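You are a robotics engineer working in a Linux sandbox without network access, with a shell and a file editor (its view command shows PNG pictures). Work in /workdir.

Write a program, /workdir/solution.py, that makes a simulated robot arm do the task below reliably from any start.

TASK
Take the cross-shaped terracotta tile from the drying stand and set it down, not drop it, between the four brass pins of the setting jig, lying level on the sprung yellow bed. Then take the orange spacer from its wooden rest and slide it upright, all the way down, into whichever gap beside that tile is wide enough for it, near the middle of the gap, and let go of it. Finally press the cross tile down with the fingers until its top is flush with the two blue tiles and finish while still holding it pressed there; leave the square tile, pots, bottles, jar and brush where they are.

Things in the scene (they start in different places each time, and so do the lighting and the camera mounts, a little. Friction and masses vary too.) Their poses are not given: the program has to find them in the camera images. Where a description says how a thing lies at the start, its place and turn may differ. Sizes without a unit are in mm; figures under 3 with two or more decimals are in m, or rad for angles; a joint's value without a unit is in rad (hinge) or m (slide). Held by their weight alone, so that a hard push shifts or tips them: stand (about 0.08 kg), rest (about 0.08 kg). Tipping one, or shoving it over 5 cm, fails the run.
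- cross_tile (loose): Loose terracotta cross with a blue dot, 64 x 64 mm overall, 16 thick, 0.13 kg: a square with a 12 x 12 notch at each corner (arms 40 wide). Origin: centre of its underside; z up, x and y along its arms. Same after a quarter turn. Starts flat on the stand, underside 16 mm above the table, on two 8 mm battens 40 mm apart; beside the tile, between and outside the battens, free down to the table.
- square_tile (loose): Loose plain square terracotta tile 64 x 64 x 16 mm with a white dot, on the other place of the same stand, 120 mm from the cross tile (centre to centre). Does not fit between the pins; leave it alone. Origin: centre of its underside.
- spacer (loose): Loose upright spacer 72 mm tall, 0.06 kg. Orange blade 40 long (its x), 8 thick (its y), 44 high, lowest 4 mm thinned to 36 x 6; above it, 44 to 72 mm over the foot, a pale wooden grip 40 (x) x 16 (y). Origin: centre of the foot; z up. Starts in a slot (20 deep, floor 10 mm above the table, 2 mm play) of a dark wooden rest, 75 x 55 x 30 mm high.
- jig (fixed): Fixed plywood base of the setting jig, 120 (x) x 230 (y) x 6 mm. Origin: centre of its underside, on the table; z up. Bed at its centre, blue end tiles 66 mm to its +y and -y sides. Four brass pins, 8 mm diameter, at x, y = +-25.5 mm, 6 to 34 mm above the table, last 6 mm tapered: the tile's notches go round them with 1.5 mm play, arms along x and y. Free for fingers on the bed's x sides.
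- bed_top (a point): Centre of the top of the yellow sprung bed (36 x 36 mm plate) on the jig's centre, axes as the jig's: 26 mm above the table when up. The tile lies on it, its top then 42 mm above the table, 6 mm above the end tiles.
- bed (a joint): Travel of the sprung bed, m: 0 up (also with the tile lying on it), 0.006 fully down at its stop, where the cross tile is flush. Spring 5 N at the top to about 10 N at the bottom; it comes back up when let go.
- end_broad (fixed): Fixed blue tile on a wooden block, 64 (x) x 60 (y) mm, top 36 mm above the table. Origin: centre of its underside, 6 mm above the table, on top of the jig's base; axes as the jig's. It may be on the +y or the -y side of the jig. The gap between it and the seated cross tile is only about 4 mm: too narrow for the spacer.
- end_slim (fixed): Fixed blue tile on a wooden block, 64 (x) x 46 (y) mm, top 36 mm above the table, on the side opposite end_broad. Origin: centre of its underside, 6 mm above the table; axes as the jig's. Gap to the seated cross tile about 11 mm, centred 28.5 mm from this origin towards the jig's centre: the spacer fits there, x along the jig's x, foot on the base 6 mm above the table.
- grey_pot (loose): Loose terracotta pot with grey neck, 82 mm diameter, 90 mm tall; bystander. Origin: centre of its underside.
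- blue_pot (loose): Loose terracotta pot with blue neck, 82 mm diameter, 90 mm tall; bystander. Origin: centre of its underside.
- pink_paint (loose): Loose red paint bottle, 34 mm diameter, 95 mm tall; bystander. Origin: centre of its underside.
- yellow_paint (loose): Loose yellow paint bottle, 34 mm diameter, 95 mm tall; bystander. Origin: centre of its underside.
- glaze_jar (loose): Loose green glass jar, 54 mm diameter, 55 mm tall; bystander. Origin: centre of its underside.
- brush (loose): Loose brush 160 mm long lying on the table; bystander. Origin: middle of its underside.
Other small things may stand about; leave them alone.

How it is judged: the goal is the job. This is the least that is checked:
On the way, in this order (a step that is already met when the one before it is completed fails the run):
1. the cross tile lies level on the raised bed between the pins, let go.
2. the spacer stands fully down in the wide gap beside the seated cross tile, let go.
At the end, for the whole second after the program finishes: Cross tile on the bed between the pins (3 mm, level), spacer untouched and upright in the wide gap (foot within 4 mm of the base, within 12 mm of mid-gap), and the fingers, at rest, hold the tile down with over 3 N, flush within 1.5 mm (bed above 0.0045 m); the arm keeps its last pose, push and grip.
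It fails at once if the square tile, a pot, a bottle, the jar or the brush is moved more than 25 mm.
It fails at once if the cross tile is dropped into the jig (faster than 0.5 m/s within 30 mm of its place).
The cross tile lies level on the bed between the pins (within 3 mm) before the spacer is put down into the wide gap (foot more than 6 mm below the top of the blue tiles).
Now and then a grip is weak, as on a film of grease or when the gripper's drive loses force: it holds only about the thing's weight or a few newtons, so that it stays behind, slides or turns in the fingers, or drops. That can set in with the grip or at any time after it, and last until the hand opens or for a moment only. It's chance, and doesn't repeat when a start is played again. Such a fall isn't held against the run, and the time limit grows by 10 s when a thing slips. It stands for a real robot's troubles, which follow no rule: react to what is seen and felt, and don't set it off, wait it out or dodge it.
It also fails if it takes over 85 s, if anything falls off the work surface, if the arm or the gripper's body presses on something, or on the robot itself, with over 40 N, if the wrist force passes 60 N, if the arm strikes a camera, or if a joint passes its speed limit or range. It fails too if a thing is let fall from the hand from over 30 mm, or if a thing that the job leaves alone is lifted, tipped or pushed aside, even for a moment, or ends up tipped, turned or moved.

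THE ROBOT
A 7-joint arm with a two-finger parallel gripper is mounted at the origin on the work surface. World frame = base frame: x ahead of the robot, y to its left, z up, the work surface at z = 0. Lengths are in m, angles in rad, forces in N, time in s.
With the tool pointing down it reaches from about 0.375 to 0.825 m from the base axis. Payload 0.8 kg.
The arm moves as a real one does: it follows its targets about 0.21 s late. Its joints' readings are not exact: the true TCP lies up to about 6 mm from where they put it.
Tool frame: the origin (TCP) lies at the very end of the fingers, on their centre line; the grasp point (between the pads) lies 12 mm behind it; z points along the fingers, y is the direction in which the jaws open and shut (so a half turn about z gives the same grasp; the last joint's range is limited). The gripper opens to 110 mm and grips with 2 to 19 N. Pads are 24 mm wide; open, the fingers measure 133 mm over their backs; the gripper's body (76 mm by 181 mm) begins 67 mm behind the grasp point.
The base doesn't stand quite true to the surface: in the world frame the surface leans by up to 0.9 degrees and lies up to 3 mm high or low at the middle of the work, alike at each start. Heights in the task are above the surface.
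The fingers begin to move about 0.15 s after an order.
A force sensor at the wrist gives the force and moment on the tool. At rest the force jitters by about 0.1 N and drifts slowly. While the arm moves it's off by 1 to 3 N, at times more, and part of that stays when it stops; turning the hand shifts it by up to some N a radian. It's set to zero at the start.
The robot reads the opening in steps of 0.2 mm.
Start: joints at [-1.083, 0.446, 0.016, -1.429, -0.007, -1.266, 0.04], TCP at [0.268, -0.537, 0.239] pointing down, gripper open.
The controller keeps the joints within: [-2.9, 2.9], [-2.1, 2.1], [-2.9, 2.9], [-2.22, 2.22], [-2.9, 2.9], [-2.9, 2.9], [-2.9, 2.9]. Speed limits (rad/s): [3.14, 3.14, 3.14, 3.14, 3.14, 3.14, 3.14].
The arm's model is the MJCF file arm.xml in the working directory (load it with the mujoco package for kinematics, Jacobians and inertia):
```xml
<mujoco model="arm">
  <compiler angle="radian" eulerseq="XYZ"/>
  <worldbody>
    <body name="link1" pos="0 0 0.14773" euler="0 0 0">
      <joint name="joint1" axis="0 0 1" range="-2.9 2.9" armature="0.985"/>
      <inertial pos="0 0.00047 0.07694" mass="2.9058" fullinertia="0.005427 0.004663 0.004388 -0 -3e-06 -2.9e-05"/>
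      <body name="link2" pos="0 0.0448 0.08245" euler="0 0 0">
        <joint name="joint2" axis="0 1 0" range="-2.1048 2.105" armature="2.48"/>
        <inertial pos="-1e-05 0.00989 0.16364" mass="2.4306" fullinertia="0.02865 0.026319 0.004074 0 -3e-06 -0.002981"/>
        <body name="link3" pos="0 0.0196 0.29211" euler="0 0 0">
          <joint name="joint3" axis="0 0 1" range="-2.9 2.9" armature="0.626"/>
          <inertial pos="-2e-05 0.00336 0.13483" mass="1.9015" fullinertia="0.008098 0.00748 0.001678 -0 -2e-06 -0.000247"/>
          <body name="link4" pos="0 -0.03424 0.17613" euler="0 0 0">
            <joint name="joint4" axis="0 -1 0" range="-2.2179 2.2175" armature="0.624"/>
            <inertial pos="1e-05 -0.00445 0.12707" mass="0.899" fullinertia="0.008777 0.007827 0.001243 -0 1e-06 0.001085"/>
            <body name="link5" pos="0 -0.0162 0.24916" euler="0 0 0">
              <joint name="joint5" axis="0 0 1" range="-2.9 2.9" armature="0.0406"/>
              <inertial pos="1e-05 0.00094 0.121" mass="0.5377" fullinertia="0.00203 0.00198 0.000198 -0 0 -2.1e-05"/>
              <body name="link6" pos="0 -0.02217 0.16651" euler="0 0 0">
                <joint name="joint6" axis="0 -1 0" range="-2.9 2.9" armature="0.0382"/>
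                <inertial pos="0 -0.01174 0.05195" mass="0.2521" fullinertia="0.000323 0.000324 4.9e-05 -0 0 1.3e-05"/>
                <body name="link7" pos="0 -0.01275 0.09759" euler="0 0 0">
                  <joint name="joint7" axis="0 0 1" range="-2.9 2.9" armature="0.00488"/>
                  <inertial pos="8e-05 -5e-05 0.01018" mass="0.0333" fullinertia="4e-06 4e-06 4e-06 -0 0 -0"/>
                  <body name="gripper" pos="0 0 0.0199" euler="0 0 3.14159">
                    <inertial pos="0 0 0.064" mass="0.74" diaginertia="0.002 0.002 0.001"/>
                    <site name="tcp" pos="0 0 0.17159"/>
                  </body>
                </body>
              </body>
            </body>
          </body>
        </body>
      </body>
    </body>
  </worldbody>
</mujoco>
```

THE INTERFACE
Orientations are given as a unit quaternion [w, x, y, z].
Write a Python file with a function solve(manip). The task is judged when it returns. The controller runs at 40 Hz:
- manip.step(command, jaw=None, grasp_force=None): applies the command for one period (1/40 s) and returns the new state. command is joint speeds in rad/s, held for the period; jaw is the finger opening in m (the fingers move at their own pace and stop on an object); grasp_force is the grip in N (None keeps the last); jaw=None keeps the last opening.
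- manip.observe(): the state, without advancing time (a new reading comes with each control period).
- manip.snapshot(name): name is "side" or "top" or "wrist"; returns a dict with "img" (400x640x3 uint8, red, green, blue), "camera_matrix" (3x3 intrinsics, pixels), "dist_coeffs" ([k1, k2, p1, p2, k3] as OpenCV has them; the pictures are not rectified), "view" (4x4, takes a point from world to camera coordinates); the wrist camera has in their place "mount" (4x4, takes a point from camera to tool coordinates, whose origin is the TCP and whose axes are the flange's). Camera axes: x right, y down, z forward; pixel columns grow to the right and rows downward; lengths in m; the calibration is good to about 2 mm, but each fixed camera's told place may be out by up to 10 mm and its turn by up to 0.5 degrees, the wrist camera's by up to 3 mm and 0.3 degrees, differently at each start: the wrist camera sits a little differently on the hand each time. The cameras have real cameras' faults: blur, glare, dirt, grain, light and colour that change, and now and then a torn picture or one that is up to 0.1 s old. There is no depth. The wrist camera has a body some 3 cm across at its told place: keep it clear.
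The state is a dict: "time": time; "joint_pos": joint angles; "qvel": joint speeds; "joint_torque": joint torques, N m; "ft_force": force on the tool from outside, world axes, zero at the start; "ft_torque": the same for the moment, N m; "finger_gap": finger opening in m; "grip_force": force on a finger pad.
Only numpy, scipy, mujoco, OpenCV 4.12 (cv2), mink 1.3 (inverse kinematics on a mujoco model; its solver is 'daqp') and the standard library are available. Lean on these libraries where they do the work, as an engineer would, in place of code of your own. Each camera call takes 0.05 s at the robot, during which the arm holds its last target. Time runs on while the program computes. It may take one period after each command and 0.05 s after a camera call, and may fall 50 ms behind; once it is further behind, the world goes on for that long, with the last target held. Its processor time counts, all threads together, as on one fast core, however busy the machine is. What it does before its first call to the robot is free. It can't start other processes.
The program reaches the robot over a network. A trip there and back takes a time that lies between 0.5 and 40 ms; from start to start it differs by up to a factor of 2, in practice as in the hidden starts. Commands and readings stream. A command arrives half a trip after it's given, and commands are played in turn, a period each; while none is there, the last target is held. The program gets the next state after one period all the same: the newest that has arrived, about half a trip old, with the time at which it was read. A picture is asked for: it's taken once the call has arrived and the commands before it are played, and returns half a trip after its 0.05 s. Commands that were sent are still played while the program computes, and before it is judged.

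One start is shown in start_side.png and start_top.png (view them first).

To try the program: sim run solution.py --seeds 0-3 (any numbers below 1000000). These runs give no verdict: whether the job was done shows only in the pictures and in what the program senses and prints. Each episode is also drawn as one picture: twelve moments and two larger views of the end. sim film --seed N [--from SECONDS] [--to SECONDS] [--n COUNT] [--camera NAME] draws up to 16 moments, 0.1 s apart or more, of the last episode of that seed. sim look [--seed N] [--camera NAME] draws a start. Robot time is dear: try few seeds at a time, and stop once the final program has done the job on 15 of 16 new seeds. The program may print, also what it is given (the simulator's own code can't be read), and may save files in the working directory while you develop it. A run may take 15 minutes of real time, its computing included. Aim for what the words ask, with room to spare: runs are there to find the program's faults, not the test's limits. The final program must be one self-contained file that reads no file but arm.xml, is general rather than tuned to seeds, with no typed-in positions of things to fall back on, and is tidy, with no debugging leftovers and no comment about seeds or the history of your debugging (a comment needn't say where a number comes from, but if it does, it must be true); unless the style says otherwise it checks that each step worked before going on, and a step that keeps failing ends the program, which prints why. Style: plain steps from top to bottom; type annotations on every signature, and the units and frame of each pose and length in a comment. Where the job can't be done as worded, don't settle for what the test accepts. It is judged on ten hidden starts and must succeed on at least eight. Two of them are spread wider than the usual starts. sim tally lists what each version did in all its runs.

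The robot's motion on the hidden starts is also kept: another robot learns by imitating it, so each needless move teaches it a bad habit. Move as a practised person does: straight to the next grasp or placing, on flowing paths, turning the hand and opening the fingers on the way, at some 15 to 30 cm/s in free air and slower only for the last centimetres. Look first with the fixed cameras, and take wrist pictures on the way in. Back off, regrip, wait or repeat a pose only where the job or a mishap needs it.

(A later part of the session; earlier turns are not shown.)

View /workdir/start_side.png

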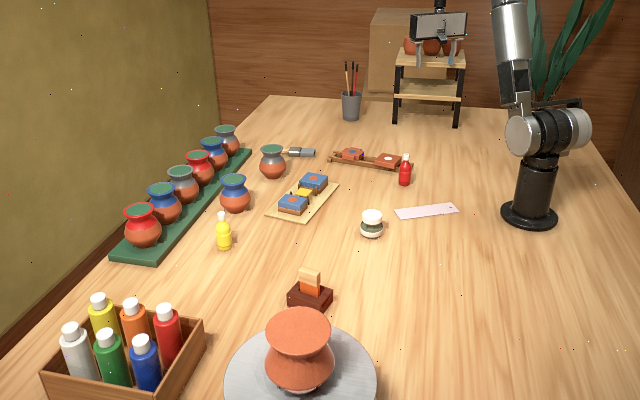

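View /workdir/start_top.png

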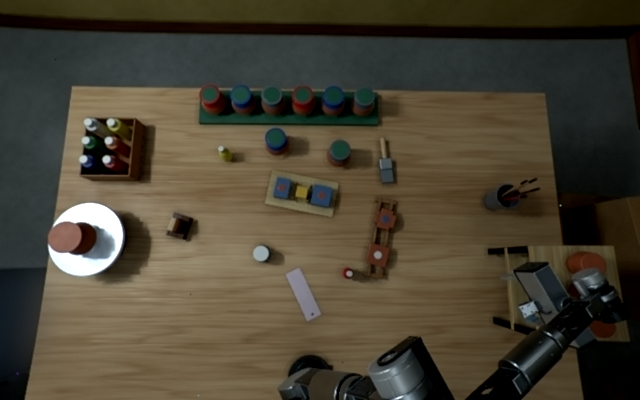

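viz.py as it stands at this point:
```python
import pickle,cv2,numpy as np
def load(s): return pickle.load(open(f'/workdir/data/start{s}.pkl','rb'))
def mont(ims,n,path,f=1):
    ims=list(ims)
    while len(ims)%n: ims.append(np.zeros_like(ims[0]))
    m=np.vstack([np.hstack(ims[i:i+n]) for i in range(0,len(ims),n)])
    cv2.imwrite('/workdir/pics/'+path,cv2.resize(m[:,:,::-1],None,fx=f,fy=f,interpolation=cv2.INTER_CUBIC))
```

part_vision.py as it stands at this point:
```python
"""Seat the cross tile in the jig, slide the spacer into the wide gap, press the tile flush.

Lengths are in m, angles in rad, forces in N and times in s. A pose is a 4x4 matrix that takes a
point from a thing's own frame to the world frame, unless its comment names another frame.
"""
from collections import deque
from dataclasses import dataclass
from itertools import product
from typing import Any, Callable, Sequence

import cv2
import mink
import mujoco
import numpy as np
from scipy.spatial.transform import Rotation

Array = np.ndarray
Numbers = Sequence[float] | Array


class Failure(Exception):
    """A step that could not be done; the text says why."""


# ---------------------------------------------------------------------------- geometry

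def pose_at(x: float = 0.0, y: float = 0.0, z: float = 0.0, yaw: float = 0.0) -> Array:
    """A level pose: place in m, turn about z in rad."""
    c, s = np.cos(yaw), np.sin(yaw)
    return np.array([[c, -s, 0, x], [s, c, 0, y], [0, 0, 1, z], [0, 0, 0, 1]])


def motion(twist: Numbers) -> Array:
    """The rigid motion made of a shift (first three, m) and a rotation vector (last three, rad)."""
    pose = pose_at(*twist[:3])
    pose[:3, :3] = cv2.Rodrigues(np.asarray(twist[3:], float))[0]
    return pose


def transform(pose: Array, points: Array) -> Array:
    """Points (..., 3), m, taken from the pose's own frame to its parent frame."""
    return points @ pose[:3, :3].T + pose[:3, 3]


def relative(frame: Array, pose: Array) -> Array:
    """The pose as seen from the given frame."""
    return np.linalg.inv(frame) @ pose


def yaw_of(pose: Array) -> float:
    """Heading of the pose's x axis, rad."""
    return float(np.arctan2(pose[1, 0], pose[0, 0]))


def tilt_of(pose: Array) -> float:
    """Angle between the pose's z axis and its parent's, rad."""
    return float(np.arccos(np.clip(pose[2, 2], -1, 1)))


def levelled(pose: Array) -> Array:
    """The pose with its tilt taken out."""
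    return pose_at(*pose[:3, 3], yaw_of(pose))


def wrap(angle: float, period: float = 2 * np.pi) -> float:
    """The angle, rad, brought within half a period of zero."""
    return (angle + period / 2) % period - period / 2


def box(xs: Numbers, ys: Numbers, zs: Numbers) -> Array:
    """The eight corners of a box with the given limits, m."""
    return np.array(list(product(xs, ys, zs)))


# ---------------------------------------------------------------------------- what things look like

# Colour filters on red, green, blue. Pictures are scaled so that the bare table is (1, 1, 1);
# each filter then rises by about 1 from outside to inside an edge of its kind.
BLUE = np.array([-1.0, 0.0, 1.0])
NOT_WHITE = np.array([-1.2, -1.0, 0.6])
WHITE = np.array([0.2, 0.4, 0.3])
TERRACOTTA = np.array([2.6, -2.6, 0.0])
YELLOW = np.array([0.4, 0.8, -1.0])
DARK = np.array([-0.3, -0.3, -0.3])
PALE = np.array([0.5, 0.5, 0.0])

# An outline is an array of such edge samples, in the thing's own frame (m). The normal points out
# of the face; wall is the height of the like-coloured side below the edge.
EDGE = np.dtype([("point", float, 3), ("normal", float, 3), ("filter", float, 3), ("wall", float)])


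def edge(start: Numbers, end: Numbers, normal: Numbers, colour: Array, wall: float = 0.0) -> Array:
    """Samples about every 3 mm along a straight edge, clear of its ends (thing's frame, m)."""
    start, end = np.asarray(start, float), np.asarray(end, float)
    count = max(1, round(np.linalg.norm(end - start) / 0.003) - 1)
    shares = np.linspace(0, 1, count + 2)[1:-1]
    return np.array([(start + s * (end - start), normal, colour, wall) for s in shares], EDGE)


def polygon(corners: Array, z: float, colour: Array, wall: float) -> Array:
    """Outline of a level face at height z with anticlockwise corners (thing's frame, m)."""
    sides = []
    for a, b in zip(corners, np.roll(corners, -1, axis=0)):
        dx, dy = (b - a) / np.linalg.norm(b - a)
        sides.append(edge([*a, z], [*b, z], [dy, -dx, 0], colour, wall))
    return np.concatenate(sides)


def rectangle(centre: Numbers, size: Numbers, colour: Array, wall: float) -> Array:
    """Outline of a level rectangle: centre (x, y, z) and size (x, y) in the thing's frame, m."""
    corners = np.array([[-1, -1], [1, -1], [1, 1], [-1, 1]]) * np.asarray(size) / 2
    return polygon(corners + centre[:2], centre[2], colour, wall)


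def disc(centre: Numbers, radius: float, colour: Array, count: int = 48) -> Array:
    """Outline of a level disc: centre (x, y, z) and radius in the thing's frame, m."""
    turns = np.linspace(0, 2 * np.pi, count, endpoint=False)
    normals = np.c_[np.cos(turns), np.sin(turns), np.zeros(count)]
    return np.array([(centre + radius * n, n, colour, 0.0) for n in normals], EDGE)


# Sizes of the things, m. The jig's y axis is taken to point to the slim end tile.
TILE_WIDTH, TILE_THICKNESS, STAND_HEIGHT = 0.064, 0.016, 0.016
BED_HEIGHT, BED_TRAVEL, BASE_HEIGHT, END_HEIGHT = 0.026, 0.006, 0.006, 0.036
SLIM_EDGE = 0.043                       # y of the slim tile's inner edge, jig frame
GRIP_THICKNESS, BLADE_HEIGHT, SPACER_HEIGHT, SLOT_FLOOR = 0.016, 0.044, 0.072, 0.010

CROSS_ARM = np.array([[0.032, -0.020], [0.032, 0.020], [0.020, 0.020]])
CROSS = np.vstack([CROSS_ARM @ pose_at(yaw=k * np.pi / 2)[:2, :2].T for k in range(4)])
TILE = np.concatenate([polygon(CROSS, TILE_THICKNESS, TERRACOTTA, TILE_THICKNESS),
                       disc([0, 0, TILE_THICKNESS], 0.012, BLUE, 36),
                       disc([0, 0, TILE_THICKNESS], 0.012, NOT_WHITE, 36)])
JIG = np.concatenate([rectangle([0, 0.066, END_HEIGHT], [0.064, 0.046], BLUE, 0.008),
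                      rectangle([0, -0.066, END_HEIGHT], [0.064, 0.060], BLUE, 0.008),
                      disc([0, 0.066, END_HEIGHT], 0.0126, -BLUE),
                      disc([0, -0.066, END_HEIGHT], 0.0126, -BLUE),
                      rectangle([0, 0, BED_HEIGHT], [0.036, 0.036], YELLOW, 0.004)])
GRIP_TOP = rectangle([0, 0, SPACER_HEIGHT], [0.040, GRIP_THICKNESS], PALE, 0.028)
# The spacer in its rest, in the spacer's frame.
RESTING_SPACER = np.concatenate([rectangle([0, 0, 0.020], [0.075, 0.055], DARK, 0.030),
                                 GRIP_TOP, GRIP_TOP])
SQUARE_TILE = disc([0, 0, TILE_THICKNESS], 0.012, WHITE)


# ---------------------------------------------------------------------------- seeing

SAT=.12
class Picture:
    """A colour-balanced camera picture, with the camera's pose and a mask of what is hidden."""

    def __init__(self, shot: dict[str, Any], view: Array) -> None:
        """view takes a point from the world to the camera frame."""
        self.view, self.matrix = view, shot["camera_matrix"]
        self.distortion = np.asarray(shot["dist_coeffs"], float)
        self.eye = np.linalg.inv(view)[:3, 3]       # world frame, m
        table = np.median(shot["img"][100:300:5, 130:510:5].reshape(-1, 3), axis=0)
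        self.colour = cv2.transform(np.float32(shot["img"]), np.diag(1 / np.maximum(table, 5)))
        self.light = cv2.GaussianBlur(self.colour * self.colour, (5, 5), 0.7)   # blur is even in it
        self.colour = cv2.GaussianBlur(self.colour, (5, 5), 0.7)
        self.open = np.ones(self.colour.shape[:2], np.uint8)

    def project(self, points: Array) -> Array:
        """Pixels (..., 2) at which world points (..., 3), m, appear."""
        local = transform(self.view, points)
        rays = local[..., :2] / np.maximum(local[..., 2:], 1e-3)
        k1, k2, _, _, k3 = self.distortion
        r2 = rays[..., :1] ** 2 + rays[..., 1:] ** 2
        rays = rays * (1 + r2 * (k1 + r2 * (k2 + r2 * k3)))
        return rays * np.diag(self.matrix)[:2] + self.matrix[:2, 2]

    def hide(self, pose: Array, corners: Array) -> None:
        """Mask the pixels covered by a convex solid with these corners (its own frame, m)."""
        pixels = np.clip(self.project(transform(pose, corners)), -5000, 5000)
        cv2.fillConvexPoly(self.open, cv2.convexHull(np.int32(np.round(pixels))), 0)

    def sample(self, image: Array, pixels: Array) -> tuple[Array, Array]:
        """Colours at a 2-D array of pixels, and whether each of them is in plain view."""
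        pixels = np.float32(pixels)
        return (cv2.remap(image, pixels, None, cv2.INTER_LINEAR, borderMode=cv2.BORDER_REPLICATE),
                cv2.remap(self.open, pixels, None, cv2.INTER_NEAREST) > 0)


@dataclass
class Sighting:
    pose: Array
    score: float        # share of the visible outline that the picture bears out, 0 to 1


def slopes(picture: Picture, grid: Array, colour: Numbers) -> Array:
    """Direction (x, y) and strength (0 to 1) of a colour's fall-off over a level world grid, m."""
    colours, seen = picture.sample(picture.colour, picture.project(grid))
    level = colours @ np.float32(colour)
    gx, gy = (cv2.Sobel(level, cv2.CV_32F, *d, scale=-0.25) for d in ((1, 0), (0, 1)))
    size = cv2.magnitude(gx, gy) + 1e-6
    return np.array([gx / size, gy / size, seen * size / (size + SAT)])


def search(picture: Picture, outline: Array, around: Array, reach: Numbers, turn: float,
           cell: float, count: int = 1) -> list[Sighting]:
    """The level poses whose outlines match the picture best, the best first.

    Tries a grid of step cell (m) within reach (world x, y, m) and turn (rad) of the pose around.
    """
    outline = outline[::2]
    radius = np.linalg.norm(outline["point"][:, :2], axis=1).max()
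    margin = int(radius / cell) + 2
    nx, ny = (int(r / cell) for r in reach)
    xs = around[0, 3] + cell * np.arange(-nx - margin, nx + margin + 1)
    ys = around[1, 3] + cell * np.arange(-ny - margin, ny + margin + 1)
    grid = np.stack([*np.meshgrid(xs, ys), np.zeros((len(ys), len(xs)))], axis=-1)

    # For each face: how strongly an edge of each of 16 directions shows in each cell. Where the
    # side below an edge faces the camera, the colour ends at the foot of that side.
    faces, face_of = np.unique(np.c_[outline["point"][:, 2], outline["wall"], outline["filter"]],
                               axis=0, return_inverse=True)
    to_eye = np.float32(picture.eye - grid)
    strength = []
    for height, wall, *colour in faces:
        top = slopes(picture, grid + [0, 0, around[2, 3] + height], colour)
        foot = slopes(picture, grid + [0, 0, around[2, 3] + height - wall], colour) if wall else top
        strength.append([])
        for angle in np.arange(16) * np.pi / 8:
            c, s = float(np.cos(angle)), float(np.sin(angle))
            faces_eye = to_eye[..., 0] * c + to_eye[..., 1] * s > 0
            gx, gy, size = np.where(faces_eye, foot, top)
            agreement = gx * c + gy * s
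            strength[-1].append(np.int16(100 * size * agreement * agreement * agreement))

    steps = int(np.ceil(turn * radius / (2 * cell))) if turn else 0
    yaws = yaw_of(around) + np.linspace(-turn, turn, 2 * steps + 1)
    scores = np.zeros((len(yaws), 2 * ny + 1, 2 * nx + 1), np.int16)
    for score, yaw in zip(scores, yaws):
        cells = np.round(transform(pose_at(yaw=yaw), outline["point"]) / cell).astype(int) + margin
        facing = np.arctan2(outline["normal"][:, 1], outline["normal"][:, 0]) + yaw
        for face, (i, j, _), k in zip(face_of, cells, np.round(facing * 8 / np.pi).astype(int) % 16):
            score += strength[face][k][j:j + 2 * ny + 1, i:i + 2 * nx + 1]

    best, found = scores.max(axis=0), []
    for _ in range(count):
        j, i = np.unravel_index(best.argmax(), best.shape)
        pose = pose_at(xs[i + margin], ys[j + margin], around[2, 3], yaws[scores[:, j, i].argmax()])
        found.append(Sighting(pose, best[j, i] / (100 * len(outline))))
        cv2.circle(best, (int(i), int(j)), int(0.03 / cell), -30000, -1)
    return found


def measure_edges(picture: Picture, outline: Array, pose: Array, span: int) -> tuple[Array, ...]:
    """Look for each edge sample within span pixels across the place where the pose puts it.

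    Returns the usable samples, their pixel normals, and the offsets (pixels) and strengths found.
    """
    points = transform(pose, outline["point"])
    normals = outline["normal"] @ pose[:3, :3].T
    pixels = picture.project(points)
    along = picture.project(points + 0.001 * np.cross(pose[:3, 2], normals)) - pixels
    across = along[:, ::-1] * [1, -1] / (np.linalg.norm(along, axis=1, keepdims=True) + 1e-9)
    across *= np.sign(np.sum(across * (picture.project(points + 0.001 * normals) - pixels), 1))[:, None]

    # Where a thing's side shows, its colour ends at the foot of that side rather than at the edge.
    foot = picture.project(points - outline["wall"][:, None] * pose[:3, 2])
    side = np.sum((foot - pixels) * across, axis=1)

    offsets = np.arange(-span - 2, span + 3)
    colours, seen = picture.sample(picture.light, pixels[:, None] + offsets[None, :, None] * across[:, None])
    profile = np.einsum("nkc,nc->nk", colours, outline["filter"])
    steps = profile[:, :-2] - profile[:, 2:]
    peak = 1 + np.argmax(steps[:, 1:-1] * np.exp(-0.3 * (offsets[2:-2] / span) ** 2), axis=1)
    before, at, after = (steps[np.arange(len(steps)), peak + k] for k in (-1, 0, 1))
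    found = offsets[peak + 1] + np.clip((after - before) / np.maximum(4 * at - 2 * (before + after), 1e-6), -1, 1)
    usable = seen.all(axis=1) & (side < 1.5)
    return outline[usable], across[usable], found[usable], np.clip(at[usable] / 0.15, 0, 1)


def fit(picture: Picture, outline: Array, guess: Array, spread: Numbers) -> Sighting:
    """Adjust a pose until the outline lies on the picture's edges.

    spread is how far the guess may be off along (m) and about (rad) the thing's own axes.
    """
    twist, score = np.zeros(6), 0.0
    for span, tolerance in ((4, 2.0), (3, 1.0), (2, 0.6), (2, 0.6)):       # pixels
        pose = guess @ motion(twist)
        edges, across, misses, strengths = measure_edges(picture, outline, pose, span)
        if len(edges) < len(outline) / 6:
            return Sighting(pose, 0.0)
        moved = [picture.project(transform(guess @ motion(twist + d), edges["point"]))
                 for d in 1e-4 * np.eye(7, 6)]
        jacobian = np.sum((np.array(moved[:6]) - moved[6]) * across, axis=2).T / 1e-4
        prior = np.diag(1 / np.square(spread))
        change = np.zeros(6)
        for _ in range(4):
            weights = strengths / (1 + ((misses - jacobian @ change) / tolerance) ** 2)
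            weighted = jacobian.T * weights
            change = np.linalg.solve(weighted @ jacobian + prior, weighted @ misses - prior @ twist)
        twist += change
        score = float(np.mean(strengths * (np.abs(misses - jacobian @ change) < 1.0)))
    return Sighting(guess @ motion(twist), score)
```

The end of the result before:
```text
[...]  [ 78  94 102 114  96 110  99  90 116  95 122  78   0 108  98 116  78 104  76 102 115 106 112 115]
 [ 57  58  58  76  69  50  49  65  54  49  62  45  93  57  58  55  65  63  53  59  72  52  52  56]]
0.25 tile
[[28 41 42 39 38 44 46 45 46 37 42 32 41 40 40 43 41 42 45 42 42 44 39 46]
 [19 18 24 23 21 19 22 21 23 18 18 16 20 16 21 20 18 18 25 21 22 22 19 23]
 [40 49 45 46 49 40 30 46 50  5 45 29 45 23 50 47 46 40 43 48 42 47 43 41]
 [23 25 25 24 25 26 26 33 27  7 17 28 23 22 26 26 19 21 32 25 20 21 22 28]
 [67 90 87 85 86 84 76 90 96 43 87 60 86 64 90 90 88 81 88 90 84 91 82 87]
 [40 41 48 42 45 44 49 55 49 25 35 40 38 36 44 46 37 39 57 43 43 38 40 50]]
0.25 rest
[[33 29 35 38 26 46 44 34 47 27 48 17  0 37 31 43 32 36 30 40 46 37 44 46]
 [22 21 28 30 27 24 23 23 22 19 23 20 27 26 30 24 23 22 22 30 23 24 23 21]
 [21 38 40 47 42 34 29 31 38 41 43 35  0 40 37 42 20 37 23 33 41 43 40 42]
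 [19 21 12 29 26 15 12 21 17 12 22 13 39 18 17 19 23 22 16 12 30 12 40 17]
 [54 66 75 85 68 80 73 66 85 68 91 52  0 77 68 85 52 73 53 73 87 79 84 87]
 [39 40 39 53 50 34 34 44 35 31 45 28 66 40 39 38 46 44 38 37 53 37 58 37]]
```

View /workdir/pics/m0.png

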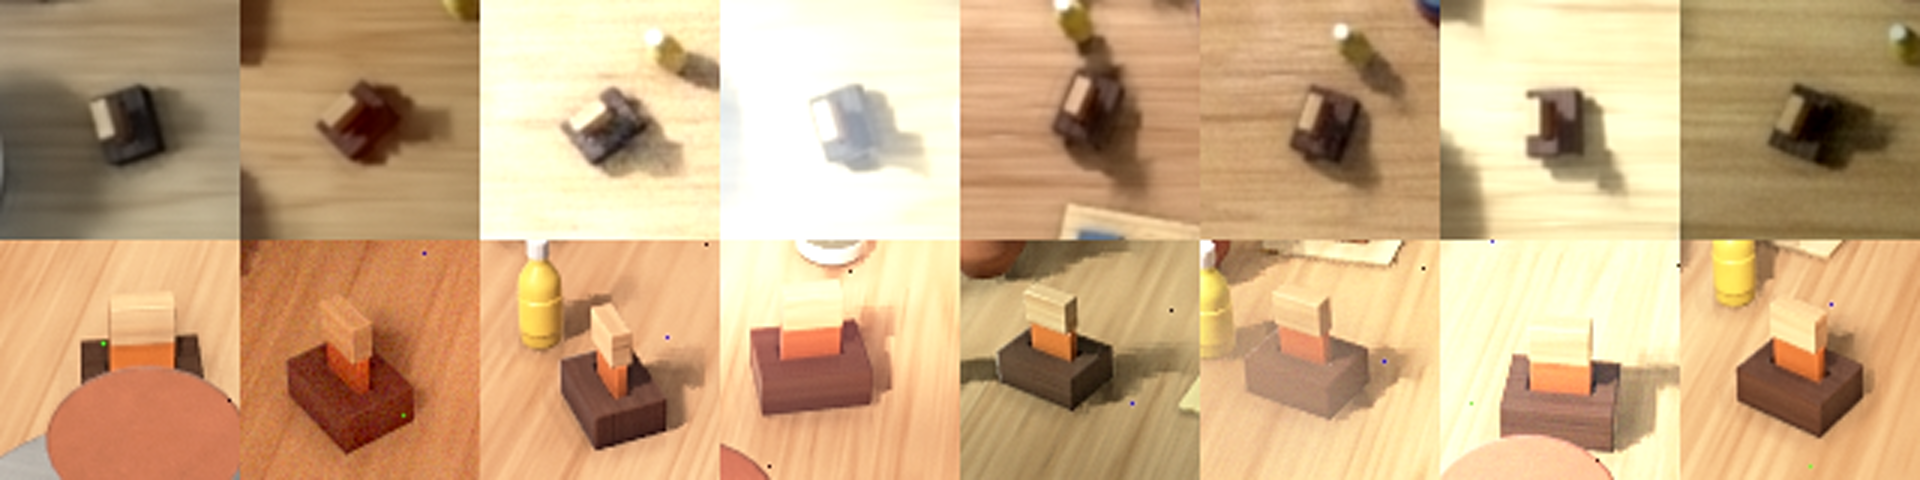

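```bash
cd /workdir; sed -i 's/^SAT=.12$//; s/(size + SAT)/(size + 0.1)/' part_vision.py; cat > part_task.py <<'E'


def locate(pictures: list[Picture], outline: Array, height: float, turn: float) -> Sighting:
    """Find a thing anywhere in reach, its origin at the given height (m), by all pictures together."""
    found = []
    for picture in pictures:
        for seen in search(picture, outline, pose_at(0.54, 0, height), (0.32, 0.56), turn, 0.004, 3):
            others = [search(other, outline, seen.pose, (0.024, 0.024), 0.15, 0.004)[0].score
                      for other in pictures if other is not picture]
            found.append((seen.score + sum(others), seen))
    return max(found, key=lambda entry: entry[0] + 0.1 * entry[1].score)[1]


def inspect(picture: Picture, outline: Array, expected: Array, reach: float, turn: float,
            spread: Numbers) -> Sighting:
    """Find a thing within reach (m) and turn (rad) of the expected pose, and fit it closely."""
    rough = search(picture, outline, expected, (reach, reach), turn, 0.002)[0]
    return fit(picture, outline, rough.pose, spread)


# ---------------------------------------------------------------------------- moving

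PERIOD = 0.025
SPEED, TURN_RATE = 0.27, 1.5            # in free air, m/s and rad/s
SERVO_LAG, SERVO_DELAY = 0.09, 0.125    # the arm's response to its targets, s
GRIP_FORCE = 19.0
X, Y, Z, YAW, PITCH = range(5)

# A stance is the hand's (x, y, z, yaw, pitch): the TCP in the world frame (m), the heading of the
# tool's x axis, and the lean about the jaws' axis (rad). At zero pitch the fingers point down.


def hand_pose(stance: Numbers) -> Array:
    """The tool's pose at a stance."""
    pose = pose_at(*stance[:3])
    pose[:3, :3] = Rotation.from_euler("xyz", [np.pi, stance[PITCH], stance[YAW]]).as_matrix()
    return pose


@dataclass
class Stroke:
    """A smooth change of stance. Strokes that overlap in time add up to one flowing path."""
    change: Array       # m and rad
    start: float        # s on the arm's clock
    duration: float     # s

    def share(self, now: float) -> float:
        """How much of the change is done, 0 to 1: the speed ramps up, holds and ramps down."""
        ramp = min(0.45, self.duration / 2)
        cruise = self.duration - ramp

        def travelled(t: float) -> float:
            u = min(max(t / ramp, 0.0), 1.0)
            return ramp * (u ** 3 - u ** 4 / 2) + max(t - ramp, 0.0)

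        return (travelled(now - self.start) - travelled(now - self.start - cruise)) / cruise


def duration_of(change: Array, speed: float = SPEED) -> float:
    """Time, s, for a change of stance at no more than the given speed (m/s)."""
    cruise = max(np.linalg.norm(change[:3]) / speed, np.abs(change[3:]).max() / TURN_RATE)
    return cruise + float(np.clip(cruise, 0.3, 0.45))


class Arm:
    """The arm, its gripper and the cameras."""

    def __init__(self, manip: Any) -> None:
        self.manip = manip
        model = mujoco.MjModel.from_xml_path("arm.xml")
        self.ordered, self.measured = mink.Configuration(model), mink.Configuration(model)
        self.reach = mink.FrameTask("tcp", "site", position_cost=1.0, orientation_cost=0.3)
        self.elbow = mink.PostureTask(model, cost=[0, 0, 0.002, 0, 0, 0, 0])
        self.limits = [mink.ConfigurationLimit(model),
                       mink.VelocityLimit(model, {f"joint{i}": 2.5 for i in range(1, 8)})]
        self.state = manip.observe()
        self.ordered.update(self.state["joint_pos"])
        self.elbow.set_target(self.state["joint_pos"])
        start = self.pose()
        self.goal = np.array([*start[:3, 3], yaw_of(start), 0.0])   # stance once all strokes end
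        self.strokes: list[Stroke] = []
        self.clock = 0.0
        self.trim = np.zeros(5)                                     # makes up for joint friction
        self.trail = deque([start[:3, 3]] * 3, maxlen=3)            # latest TCP places, world frame
        self.jaw = self.state["finger_gap"]                         # ordered opening, m
        self.camera_shift = np.zeros(3)                             # of the wrist camera, tool frame, m

    # ---- senses

    def pose(self) -> Array:
        """The tool's pose by the joint readings."""
        self.measured.update(self.state["joint_pos"])
        return self.measured.get_transform_frame_to_world("tcp", "site").as_matrix()

    def gap(self) -> float:
        """The finger opening, m."""
        return self.state["finger_gap"]

    def force(self) -> Array:
        """The force on the tool, N, world axes."""
        return self.state["ft_force"]

    def fixed_picture(self, name: str) -> Picture:
        shot = self.manip.snapshot(name)
        return Picture(shot, shot["view"])

    def wrist_picture(self) -> Picture:
        """A picture from the wrist camera, with the gripper masked."""
        shot = self.manip.snapshot("wrist")
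        self.state = self.manip.observe()
        tool = self.pose()
        picture = Picture(shot, np.linalg.inv(tool @ pose_at(*self.camera_shift) @ shot["mount"]))
        picture.hide(tool, box([-0.04, 0.041], [-0.09, 0.09], [-0.118, -0.119]))
        for side in (-1, 1):
            pad = side * (self.gap() / 2 - 0.001)
            tip = box([-0.012, 0.012], [pad, pad + side * 0.009], [0.001])
            root = box([-0.015, 0.015], [pad, pad + side * 0.017], [-0.03, -0.09])
            picture.hide(tool, np.vstack([tip, root]))
            picture.hide(tool, box([-0.016, 0.016], [pad, pad + side * 0.06], [-0.08, -0.11]))
        return picture

    # ---- motion

    def stance_at(self, now: float) -> Array:
        """The planned stance at a time on the arm's clock."""
        return self.goal - sum((1 - s.share(now)) * s.change for s in self.strokes)

    def tick(self) -> None:
        """Follow the plan for one period."""
        self.clock += PERIOD
        self.strokes = [s for s in self.strokes if s.start + s.duration > self.clock - 0.2]
        stance = self.stance_at(self.clock)
        rate = (stance - self.stance_at(self.clock - PERIOD)) / PERIOD
        if np.linalg.norm(rate[:3]) < 0.08:
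            miss = self.stance_at(self.clock - SERVO_DELAY)[:2] - self.trail[-1][:2]
            self.trim[:2] = np.clip(self.trim[:2] + 2.5 * PERIOD * miss, -0.002, 0.002)
        else:
            self.trim *= 0.9
        self.reach.set_target(mink.SE3.from_matrix(hand_pose(stance + SERVO_LAG * rate + self.trim)))
        speeds = mink.solve_ik(self.ordered, [self.reach, self.elbow], PERIOD, "daqp",
                               damping=1e-6, limits=self.limits)
        self.ordered.integrate_inplace(speeds, PERIOD)
        self.state = self.manip.step(speeds, jaw=self.jaw, grasp_force=GRIP_FORCE)
        self.trail.append(self.pose()[:3, 3])

    def plan(self, axes: list[int], stance: Numbers, delay: float = 0.0, speed: float = SPEED,
             duration: float = 0.0) -> float:
        """Add a stroke that takes the given axes to the stance; returns when it ends, s from now."""
        change = np.zeros(5)
        change[axes] = (np.asarray(stance) - self.goal)[axes]
        duration = duration or duration_of(change, speed)
        self.strokes.append(Stroke(change, self.clock + delay, duration))
        self.goal = self.goal + change
        return delay + duration

    def plan_height(self, z: float, delay: float = 0.0, speed: float = SPEED) -> float:
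        """Add a stroke straight up or down to a TCP height (m); returns when it ends, s from now."""
        return self.plan([Z], np.full(5, z), delay, speed)

    def run(self, stop: Callable[[], bool] = lambda: False, seconds: float = np.inf) -> bool:
        """Play the planned strokes, for so many seconds at most; False if stop cut them short."""
        end = min(self.clock + seconds, max((s.start + s.duration for s in self.strokes), default=0))
        while self.clock < end:
            self.tick()
            if stop():
                return False
        return True

    def wait(self, done: Callable[[], bool], seconds: float) -> bool:
        """Carry on until done, for so many seconds at most; returns whether it came about."""
        for _ in range(round(seconds / PERIOD)):
            self.tick()
            if done():
                return True
        return False

    def settle(self) -> None:
        """Let the hand catch up with the plan, to under 1 cm/s."""
        self.wait(lambda: np.linalg.norm(self.trail[-1] - self.trail[0]) < 0.02 * PERIOD, 0.6)

    def brake(self) -> None:
        """Drop the plan and slow smoothly to a stop."""
        stance = self.stance_at(self.clock)
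        coast = (stance - self.stance_at(self.clock - PERIOD)) / PERIOD * 0.25
        self.strokes, self.goal = [Stroke(coast, self.clock - 0.25, 0.5)], stance + coast / 2
        self.run()

    def halt(self) -> None:
        """Drop the plan and stay at the present height, as on meeting something."""
        self.strokes, self.goal = [], self.stance_at(self.clock)
        self.goal[Z] = self.trail[-1][Z]

    def plan_travel(self, stance: Array, clear: float) -> float:
        """Plan an arch to the stance that crosses at TCP height clear (m); returns when it ends."""
        level = [X, Y, YAW, PITCH]
        if self.goal[Z] < clear:
            crossed = self.plan(level, stance, delay=0.55 * self.plan_height(clear))
        else:
            crossed = self.plan(level, stance)
            self.plan([Z], np.full(5, clear), delay=0.3 * crossed, duration=0.7 * crossed)
        drop = duration_of(np.array([0, 0, clear - stance[Z], 0, 0]))
        return self.plan_height(stance[Z], delay=crossed - max(0.45 * drop, 0.3))

    def heading(self, wanted: float, period: float, place: Array) -> float:
        """The heading (rad) equal to wanted up to period that is the least turn within the wrist's range."""
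        bearing = np.arctan2(place[1], place[0])
        options = [bearing + wrap(wanted + k * period - bearing) for k in range(round(2 * np.pi / period))]
        return min((a for a in options if abs(a - bearing) < 2.6), key=lambda a: abs(a - self.goal[YAW]))

    # ---- hand

    def grip(self, width: float) -> bool:
        """Close the fingers; True if they close on a thing of the given width (m)."""
        self.jaw = 0.0
        gaps = deque([np.inf] * 3, maxlen=3)

        def closed() -> bool:
            gaps.append(self.gap())
            return self.gap() < width + 0.003 and gaps[0] - gaps[-1] < 0.0005

        self.wait(closed, 1.2)
        return self.holds(width)

    def holds(self, width: float) -> bool:
        """Whether the closed fingers still have a thing of the given width (m) between them."""
        return abs(self.gap() - width) < 0.003

    def release(self, opening: float) -> None:
        """Open the fingers to the given opening (m), returning once they are well on their way."""
        self.jaw, start = opening, self.gap()
        self.wait(lambda: self.gap() > min(start + 0.008, opening - 0.001), 1.0)

    def touch(self, limit: float) -> Callable[[], bool]:
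        """A test for being pushed up by limit (N) more than now."""
        free = self.force()[Z]
        return lambda: self.force()[Z] - free > limit


# ---------------------------------------------------------------------------- the job

ATTEMPTS = 5
CLEAR_HEIGHT = 0.115        # whatever travels at this height passes over the pots and bottles, m
TILE_HOLD, SPACER_HOLD = 0.003, 0.050       # the TCP's height over a held thing's origin, m
TILE_OPENING, SPACER_OPENING = 0.084, 0.038
STANDING = [0.01, 0.01, 0.005, 0.01, 0.01, 0.2]     # spread of a thing that stands level
TILE_SOLID = box([-0.033, 0.033], [-0.033, 0.033], [0, TILE_THICKNESS])
SPACER_SOLID = box([-0.022, 0.022], [-0.010, 0.010], [0, SPACER_HEIGHT])


@dataclass
class Scene:
    """Where things were last seen (poses, world frame)."""
    tile: Array
    spacer: Array
    jig: Array


def survey(arm: Arm) -> Scene:
    """Find the things with the two fixed cameras."""
    pictures = [arm.fixed_picture(name) for name in ("top", "side")]
    top = pictures[0]
    jig = locate(pictures, JIG, 0.0, np.pi / 2)
    for picture in pictures:
        picture.hide(jig.pose, box([-0.05, 0.05], [-0.1, 0.1], [0, END_HEIGHT]))
    tile = locate(pictures, TILE, STAND_HEIGHT, np.pi / 4)

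    # The line to the square tile gives the stand's heading, and so roughly the cross tile's.
    offsets = [(s.pose[:2, 3] - tile.pose[:2, 3], s.score)
               for s in search(top, SQUARE_TILE, tile.pose, (0.14, 0.14), 0.0, 0.004, 3)]
    dx, dy = max(offsets, key=lambda o: o[1] - abs(np.linalg.norm(o[0]) - 0.12) / 0.03)[0]
    tile.pose = pose_at(*tile.pose[:3, 3], np.arctan2(dy, dx))
    for picture in pictures:
        picture.hide(tile.pose, box([-0.06, 0.18], [-0.04, 0.04], [0, 0.032]))
    spacer = locate(pictures, RESTING_SPACER, SLOT_FLOOR, np.pi / 2)
    return Scene(tile.pose, spacer.pose, jig.pose)


def stance_over(arm: Arm, thing: Array, height: float, period: float, turn: float = 0.0) -> Array:
    """The stance height (m) over a thing, the tool's x axis turn (rad) from the thing's, up to period."""
    place = thing[:3, 3] + [0, 0, height]
    return np.array([*place, arm.heading(yaw_of(thing) + turn, period, place), 0.0])


def stance_to_put(arm: Arm, target: Array, held: Array) -> Array:
    """The stance that brings a held thing (its pose in the tool frame) to the target pose."""
    tool = target @ np.linalg.inv(held)
    _, pitch, yaw = Rotation.from_matrix(tool[:3, :3]).as_euler("xyz")
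    yaw = arm.goal[YAW] + wrap(yaw - arm.goal[YAW])
    place = target[:3, 3] - hand_pose([0, 0, 0, yaw, pitch])[:3, :3] @ held[:3, 3]
    return np.array([*place, yaw, pitch])


def facing(pose: Array, yaw: float, period: float) -> Array:
    """The same pose of a symmetric thing, turned by whole periods to head nearest yaw (rad)."""
    return pose @ pose_at(yaw=round(wrap(yaw - yaw_of(pose)) / period) * period)


def see_jig(picture: Picture, expected: Array) -> Sighting:
    """Find the jig near the expected pose, and which end its slim tile is at."""
    return max((inspect(picture, JIG, levelled(expected) @ pose_at(yaw=flip), 0.026, 0.13, STANDING)
                for flip in (0, np.pi)), key=lambda seen: seen.score)


def descend_and_grip(arm: Arm, stance: Array, width: float) -> bool:
    """Go down round a thing, lining up on the way, and grip it."""
    lined_up = arm.plan([X, Y, YAW, PITCH], stance)
    arm.plan_height(stance[Z], delay=max(0.0, lined_up - 0.5), speed=0.18)
    if not arm.run(arm.touch(6.0)):
        arm.halt()
    return arm.grip(width)


def pick_tile(arm: Arm, scene: Scene) -> bool:
    arm.jaw = TILE_OPENING
    hover = stance_over(arm, scene.tile, 0.0, np.pi / 2)
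    hover[Z] = CLEAR_HEIGHT
    arm.plan_travel(hover, CLEAR_HEIGHT)
    arm.run()
    arm.settle()
    seen = inspect(arm.wrist_picture(), TILE, scene.tile, 0.03, np.pi / 4, STANDING)
    scene.tile = seen.pose
    return descend_and_grip(arm, stance_over(arm, scene.tile, TILE_HOLD, np.pi / 2), TILE_WIDTH)


def place_tile(arm: Arm, scene: Scene) -> bool:
    lost = lambda: not arm.holds(TILE_WIDTH)
    held = relative(hand_pose(arm.goal), levelled(facing(scene.tile, arm.goal[YAW], np.pi / 2)))
    arm.plan_travel(stance_over(arm, scene.jig, END_HEIGHT + 0.02 + TILE_HOLD, np.pi, np.pi / 2), CLEAR_HEIGHT + 0.005)
    if not arm.run(lost):
        arm.brake()
        return False
    arm.settle()
    picture = arm.wrist_picture()
    tile = fit(picture, TILE, arm.pose() @ held, [0.004, 0.004, 0.003, 0.004, 0.05, 0.01])
    picture.hide(tile.pose, TILE_SOLID)
    jig = see_jig(picture, scene.jig)
    scene.jig = jig.pose
    held = relative(arm.pose(), tile.pose)
    print("held", held[:3, 3] * 1e3, np.degrees(tilt_of(tile.pose)))
    held = relative(arm.pose(), levelled(tile.pose))
    seat = facing(levelled(jig.pose) @ pose_at(z=BED_HEIGHT), arm.goal[YAW], np.pi / 2)
    stance = stance_to_put(arm, seat, held)
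    lined_up = arm.plan([X, Y, YAW, PITCH], stance)
    above = arm.plan_height(stance[Z] + 0.012, delay=max(0.0, lined_up - 0.5))
    arm.plan_height(stance[Z] - 0.001, delay=above - 0.25, speed=0.035)
    touched = arm.touch(7.0)
    if not arm.run(touched):
        arm.halt()
    arm.settle()
    print("short", (arm.pose()[Z, 3] - stance[Z]) * 1e3, arm.force())
    arm.release(TILE_OPENING)
    picture = arm.wrist_picture()
    tile = fit(picture, TILE, seat, [0.003, 0.003, 0.004, 0.05, 0.05, 0.05])
    picture.hide(tile.pose, TILE_SOLID)
    jig = fit(picture, JIG, scene.jig, STANDING)
    print("seated", relative(jig.pose, tile.pose)[:3, 3] * 1e3, np.degrees(tilt_of(tile.pose)))
    arm.camera_shift[Y] -= held[Y, 3]
    return True


def pick_spacer(arm: Arm, scene: Scene) -> bool:
    arm.jaw = TILE_OPENING
    hover = stance_over(arm, scene.spacer, 0.0, np.pi)
    hover[Z] = CLEAR_HEIGHT
    arm.plan_travel(hover, CLEAR_HEIGHT)
    arm.run()
    arm.settle()
    seen = inspect(arm.wrist_picture(), RESTING_SPACER, scene.spacer, 0.03, 0.35, STANDING)
    scene.spacer = seen.pose
    arm.jaw = SPACER_OPENING
    return descend_and_grip(arm, stance_over(arm, scene.spacer, SPACER_HOLD, np.pi), GRIP_THICKNESS)


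def insert_spacer(arm: Arm, scene: Scene) -> bool:
    lost = lambda: not arm.holds(GRIP_THICKNESS)
    held = relative(hand_pose(arm.goal), levelled(facing(scene.spacer, arm.goal[YAW], np.pi)))
    slot = levelled(scene.jig) @ pose_at(0, 0.0375, BASE_HEIGHT)
    arm.plan_travel(stance_over(arm, slot, 0.05 + SPACER_HOLD, np.pi), CLEAR_HEIGHT + SPACER_HOLD)
    if not arm.run(lost):
        arm.brake()
        return False
    arm.settle()
    picture = arm.wrist_picture()
    picture.hide(arm.pose() @ held, SPACER_SOLID)
    tile = inspect(picture, TILE, levelled(scene.jig) @ pose_at(z=BED_HEIGHT), 0.012, 0.0, STANDING)
    picture.hide(tile.pose, TILE_SOLID)
    jig = inspect(picture, JIG, levelled(scene.jig), 0.012, 0.0, STANDING)
    scene.jig, scene.tile = jig.pose, tile.pose
    print("seated", relative(jig.pose, tile.pose)[:3, 3] * 1e3)
    tile_edge = relative(jig.pose, tile.pose)[Y, 3] + TILE_WIDTH / 2
    slot = facing(levelled(jig.pose) @ pose_at(0, (tile_edge + SLIM_EDGE) / 2, BASE_HEIGHT), arm.goal[YAW], np.pi)
    stance = stance_to_put(arm, slot, held)
    lined_up = arm.plan([X, Y, YAW, PITCH], stance)
    above = arm.plan_height(stance[Z] + 0.040, delay=max(0.0, lined_up - 0.4))
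    arm.plan_height(stance[Z] - 0.006, delay=above - 0.25, speed=0.045)
    touched = arm.touch(4.0)
    if not arm.run(touched) or arm.wait(touched, 0.3):
        arm.halt()
    print("short", (arm.pose()[Z, 3] - stance[Z]) * 1e3, arm.force())
    arm.release(SPACER_OPENING)
    picture = arm.wrist_picture()
    return True


def press_tile(arm: Arm, scene: Scene) -> bool:
    top = levelled(scene.jig) @ pose_at(0, -0.003, BED_HEIGHT + TILE_THICKNESS)
    stance = stance_over(arm, top, 0.005, np.pi)
    ends = arm.plan_travel(stance, top[Z, 3] + 0.055)
    arm.plan_height(top[Z, 3] - 0.012, delay=ends - 0.25, speed=0.02)
    arm.run(lambda: arm.pose()[Z, 3] > top[Z, 3] + 0.038)
    arm.jaw = 0.0
    touched = arm.touch(12.0)
    arm.run(touched)
    arm.strokes, arm.goal = [], arm.stance_at(arm.clock - 0.1)
    arm.wait(lambda: False, 1.5)
    print("pressed", (arm.pose()[Z, 3] - top[Z, 3]) * 1e3, arm.force())
    return True


def solve(manip: Any) -> None:
    cv2.setNumThreads(1)
    arm = Arm(manip)
    scene = survey(arm)
    for step in (pick_tile, place_tile, pick_spacer, insert_spacer, press_tile):
        if not step(arm, scene):
            print("failed", step.__name__)
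            return
E
cat > devwrap.py <<'E'

# ---- dev recording
import pickle as _pk, time as _t
np.set_printoptions(precision=1, suppress=True, linewidth=200)
_solve, _fit, _tick, _Pic = solve, fit, Arm.tick, Picture.__init__
_log, _fits, _pics = [], [], []
def _init(self, shot, view):
    _Pic(self, shot, view); self.idx = len(_pics); _pics.append((shot, view, _log[-1][0]['time'] if _log else 0, _log[-1][1] if _log else None))
Picture.__init__ = _init
def fit(picture, outline, guess, spread):
    r = _fit(picture, outline, guess, spread)
    name = next((k for k, v in globals().items() if v is outline and k.isupper()), '?')
    _fits.append((picture.idx, name, r.pose, r.score, guess, outline, np.packbits(picture.open)))
    print(f"  t={_pics[picture.idx][2]:.1f} pic{picture.idx} {name} {r.pose[:3,3]*1e3} yaw {np.degrees(yaw_of(r.pose)):.1f} tilt {np.degrees(tilt_of(r.pose)):.1f} score {r.score:.2f}")
    return r
def _tk(self):
    _tick(self); _log.append((self.state, self.pose(), self.stance_at(self.clock), self.jaw, self.trim.copy(), self.stance_at(self.clock-SERVO_DELAY)))
Arm.tick = _tk
def solve(manip):
    try: _solve(manip)
    finally:
        name = f'/workdir/data/r_{_t.time_ns()}.pkl'; print(name); _pk.dump((_log, _fits, _pics), open(name, 'wb'))
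E
cat > go.sh <<'E'
#!/bin/bash
cd /workdir; cat part_vision.py part_task.py > solution.py; cat solution.py devwrap.py $2 > dev.py
sim run dev.py --seeds $1 > last.txt; cat last.txt >> all.txt; grep -v 'data/r_' last.txt
python - <<'P'
import re,os
for s,f in re.findall(r'seed (\d+):.*?(/workdir/data/r_\d+.pkl)',open('last.txt').read(),re.S): os.rename(f,f'data/run{s}.pkl')
P
E
chmod +x go.sh; cat > show.py <<'E'
import sys; from viz import *; from solution import *
np.set_printoptions(precision=1,suppress=True,linewidth=200)
def run(s): return pickle.load(open(f'/workdir/data/run{s}.pkl','rb'))
def pics(s,sel=None):
    log,fits,ps=run(s); out=[]
    for i,(sh,view,t,T) in enumerate(ps):
        if 'mount' not in sh or (sel and i not in sel): continue
        p=Picture(sh,view); im=cv2.resize(cv2.convertScaleAbs(sh['img'],alpha=150/np.median(sh['img'][100:300,130:510,0])),None,fx=3,fy=3,interpolation=cv2.INTER_CUBIC)
        for k,name,pose,sc,g,o,op in fits:
            if k==i:
                p.open=np.unpackbits(op).reshape(400,640); e=measure_edges(p,o,pose,2)[0]
                for u in p.project(transform(pose,e['point'])): cv2.circle(im,tuple(np.int32((u+.5)*3)),1,(0,255,0) if sc>.55 else (255,0,255),-1)
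        im=im[330:950,600:1320].copy(); cv2.putText(im,f'{s}:{i} t={t:.1f}',(5,25),0,.8,(255,255,255),2); out.append(im)
    return out
def trace(s,a,b,n=2):
    for st,T,ref,jaw,trim,dl in run(s)[0][::n]:
        if a<=st['time']<=b: print(f"{st['time']:.2f}",T[:3,3]*1e3,'err',(T[:3,3]-dl[:3])*1e3,'trim',trim[:2]*1e3,'F',st['ft_force'],f"gap {st['finger_gap']*1e3:.1f} gf {st['grip_force']:.1f}")
if __name__=='__main__':
    if sys.argv[1]=='p': mont(sum([pics(s) for s in sys.argv[2:]],[]),3,'m0.png',.85)
    else: trace(sys.argv[2],*map(float,sys.argv[3:5]),int(sys.argv[5]))
E
./go.sh 10; python show.py p 10
```

View /workdir/pics/m0.png

```text
seed 10: ran (18.43 s, 0.28 s of it while the program computed)
  peaks (forces smoothed over 0.04 s; joint_speed as a share of its limit): {'wrist_N': 25.85, 'joint_speed': 0.31}
  printed:
      t=2.3 pic2 TILE [ 545.1 -299.8   15.5] yaw -10.8 tilt 0.1 score 0.98
      t=6.0 pic3 TILE [506.1 -16.2  59.2] yaw -98.9 tilt 0.5 score 0.94
      t=6.0 pic3 JIG [508.5 -28.6   3.1] yaw -11.4 tilt 0.6 score 0.75
      t=6.0 pic3 JIG [508.3 -29.3   3.9] yaw 168.6 tilt 0.2 score 0.66
    held [ 1.1 -1.2  1.7] 0.5104113485775504
    short -0.426586021350199 [-0.  -0.  -1.5]
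      t=7.2 pic4 TILE [508.4 -30.1  28.4] yaw -101.5 tilt 1.0 score 0.99
      t=7.2 pic4 JIG [508.3 -28.9   2.4] yaw -11.4 tilt 0.5 score 0.70
    seated [ 0.3 -0.8 26. ] 1.0490716855577669
      t=9.2 pic5 RESTING_SPACER [496.2 242.5  16.6] yaw -24.7 tilt 0.3 score 0.79
      t=12.3 pic6 TILE [501.7 -31.7  24.2] yaw -11.7 tilt 0.0 score 0.99
      t=12.3 pic6 JIG [503.4 -28.9   3.4] yaw -10.3 tilt 0.7 score 0.79
    seated [-1.2 -2.9 20.8]
    short 0.6652686425401011 [-4.2  0.7 22.5]
    pressed -6.204445306386044 [-4.1  1.6 20.3]
seed 10 drawn, picture: /workdir/pics/film_29_10.png
1 run
```

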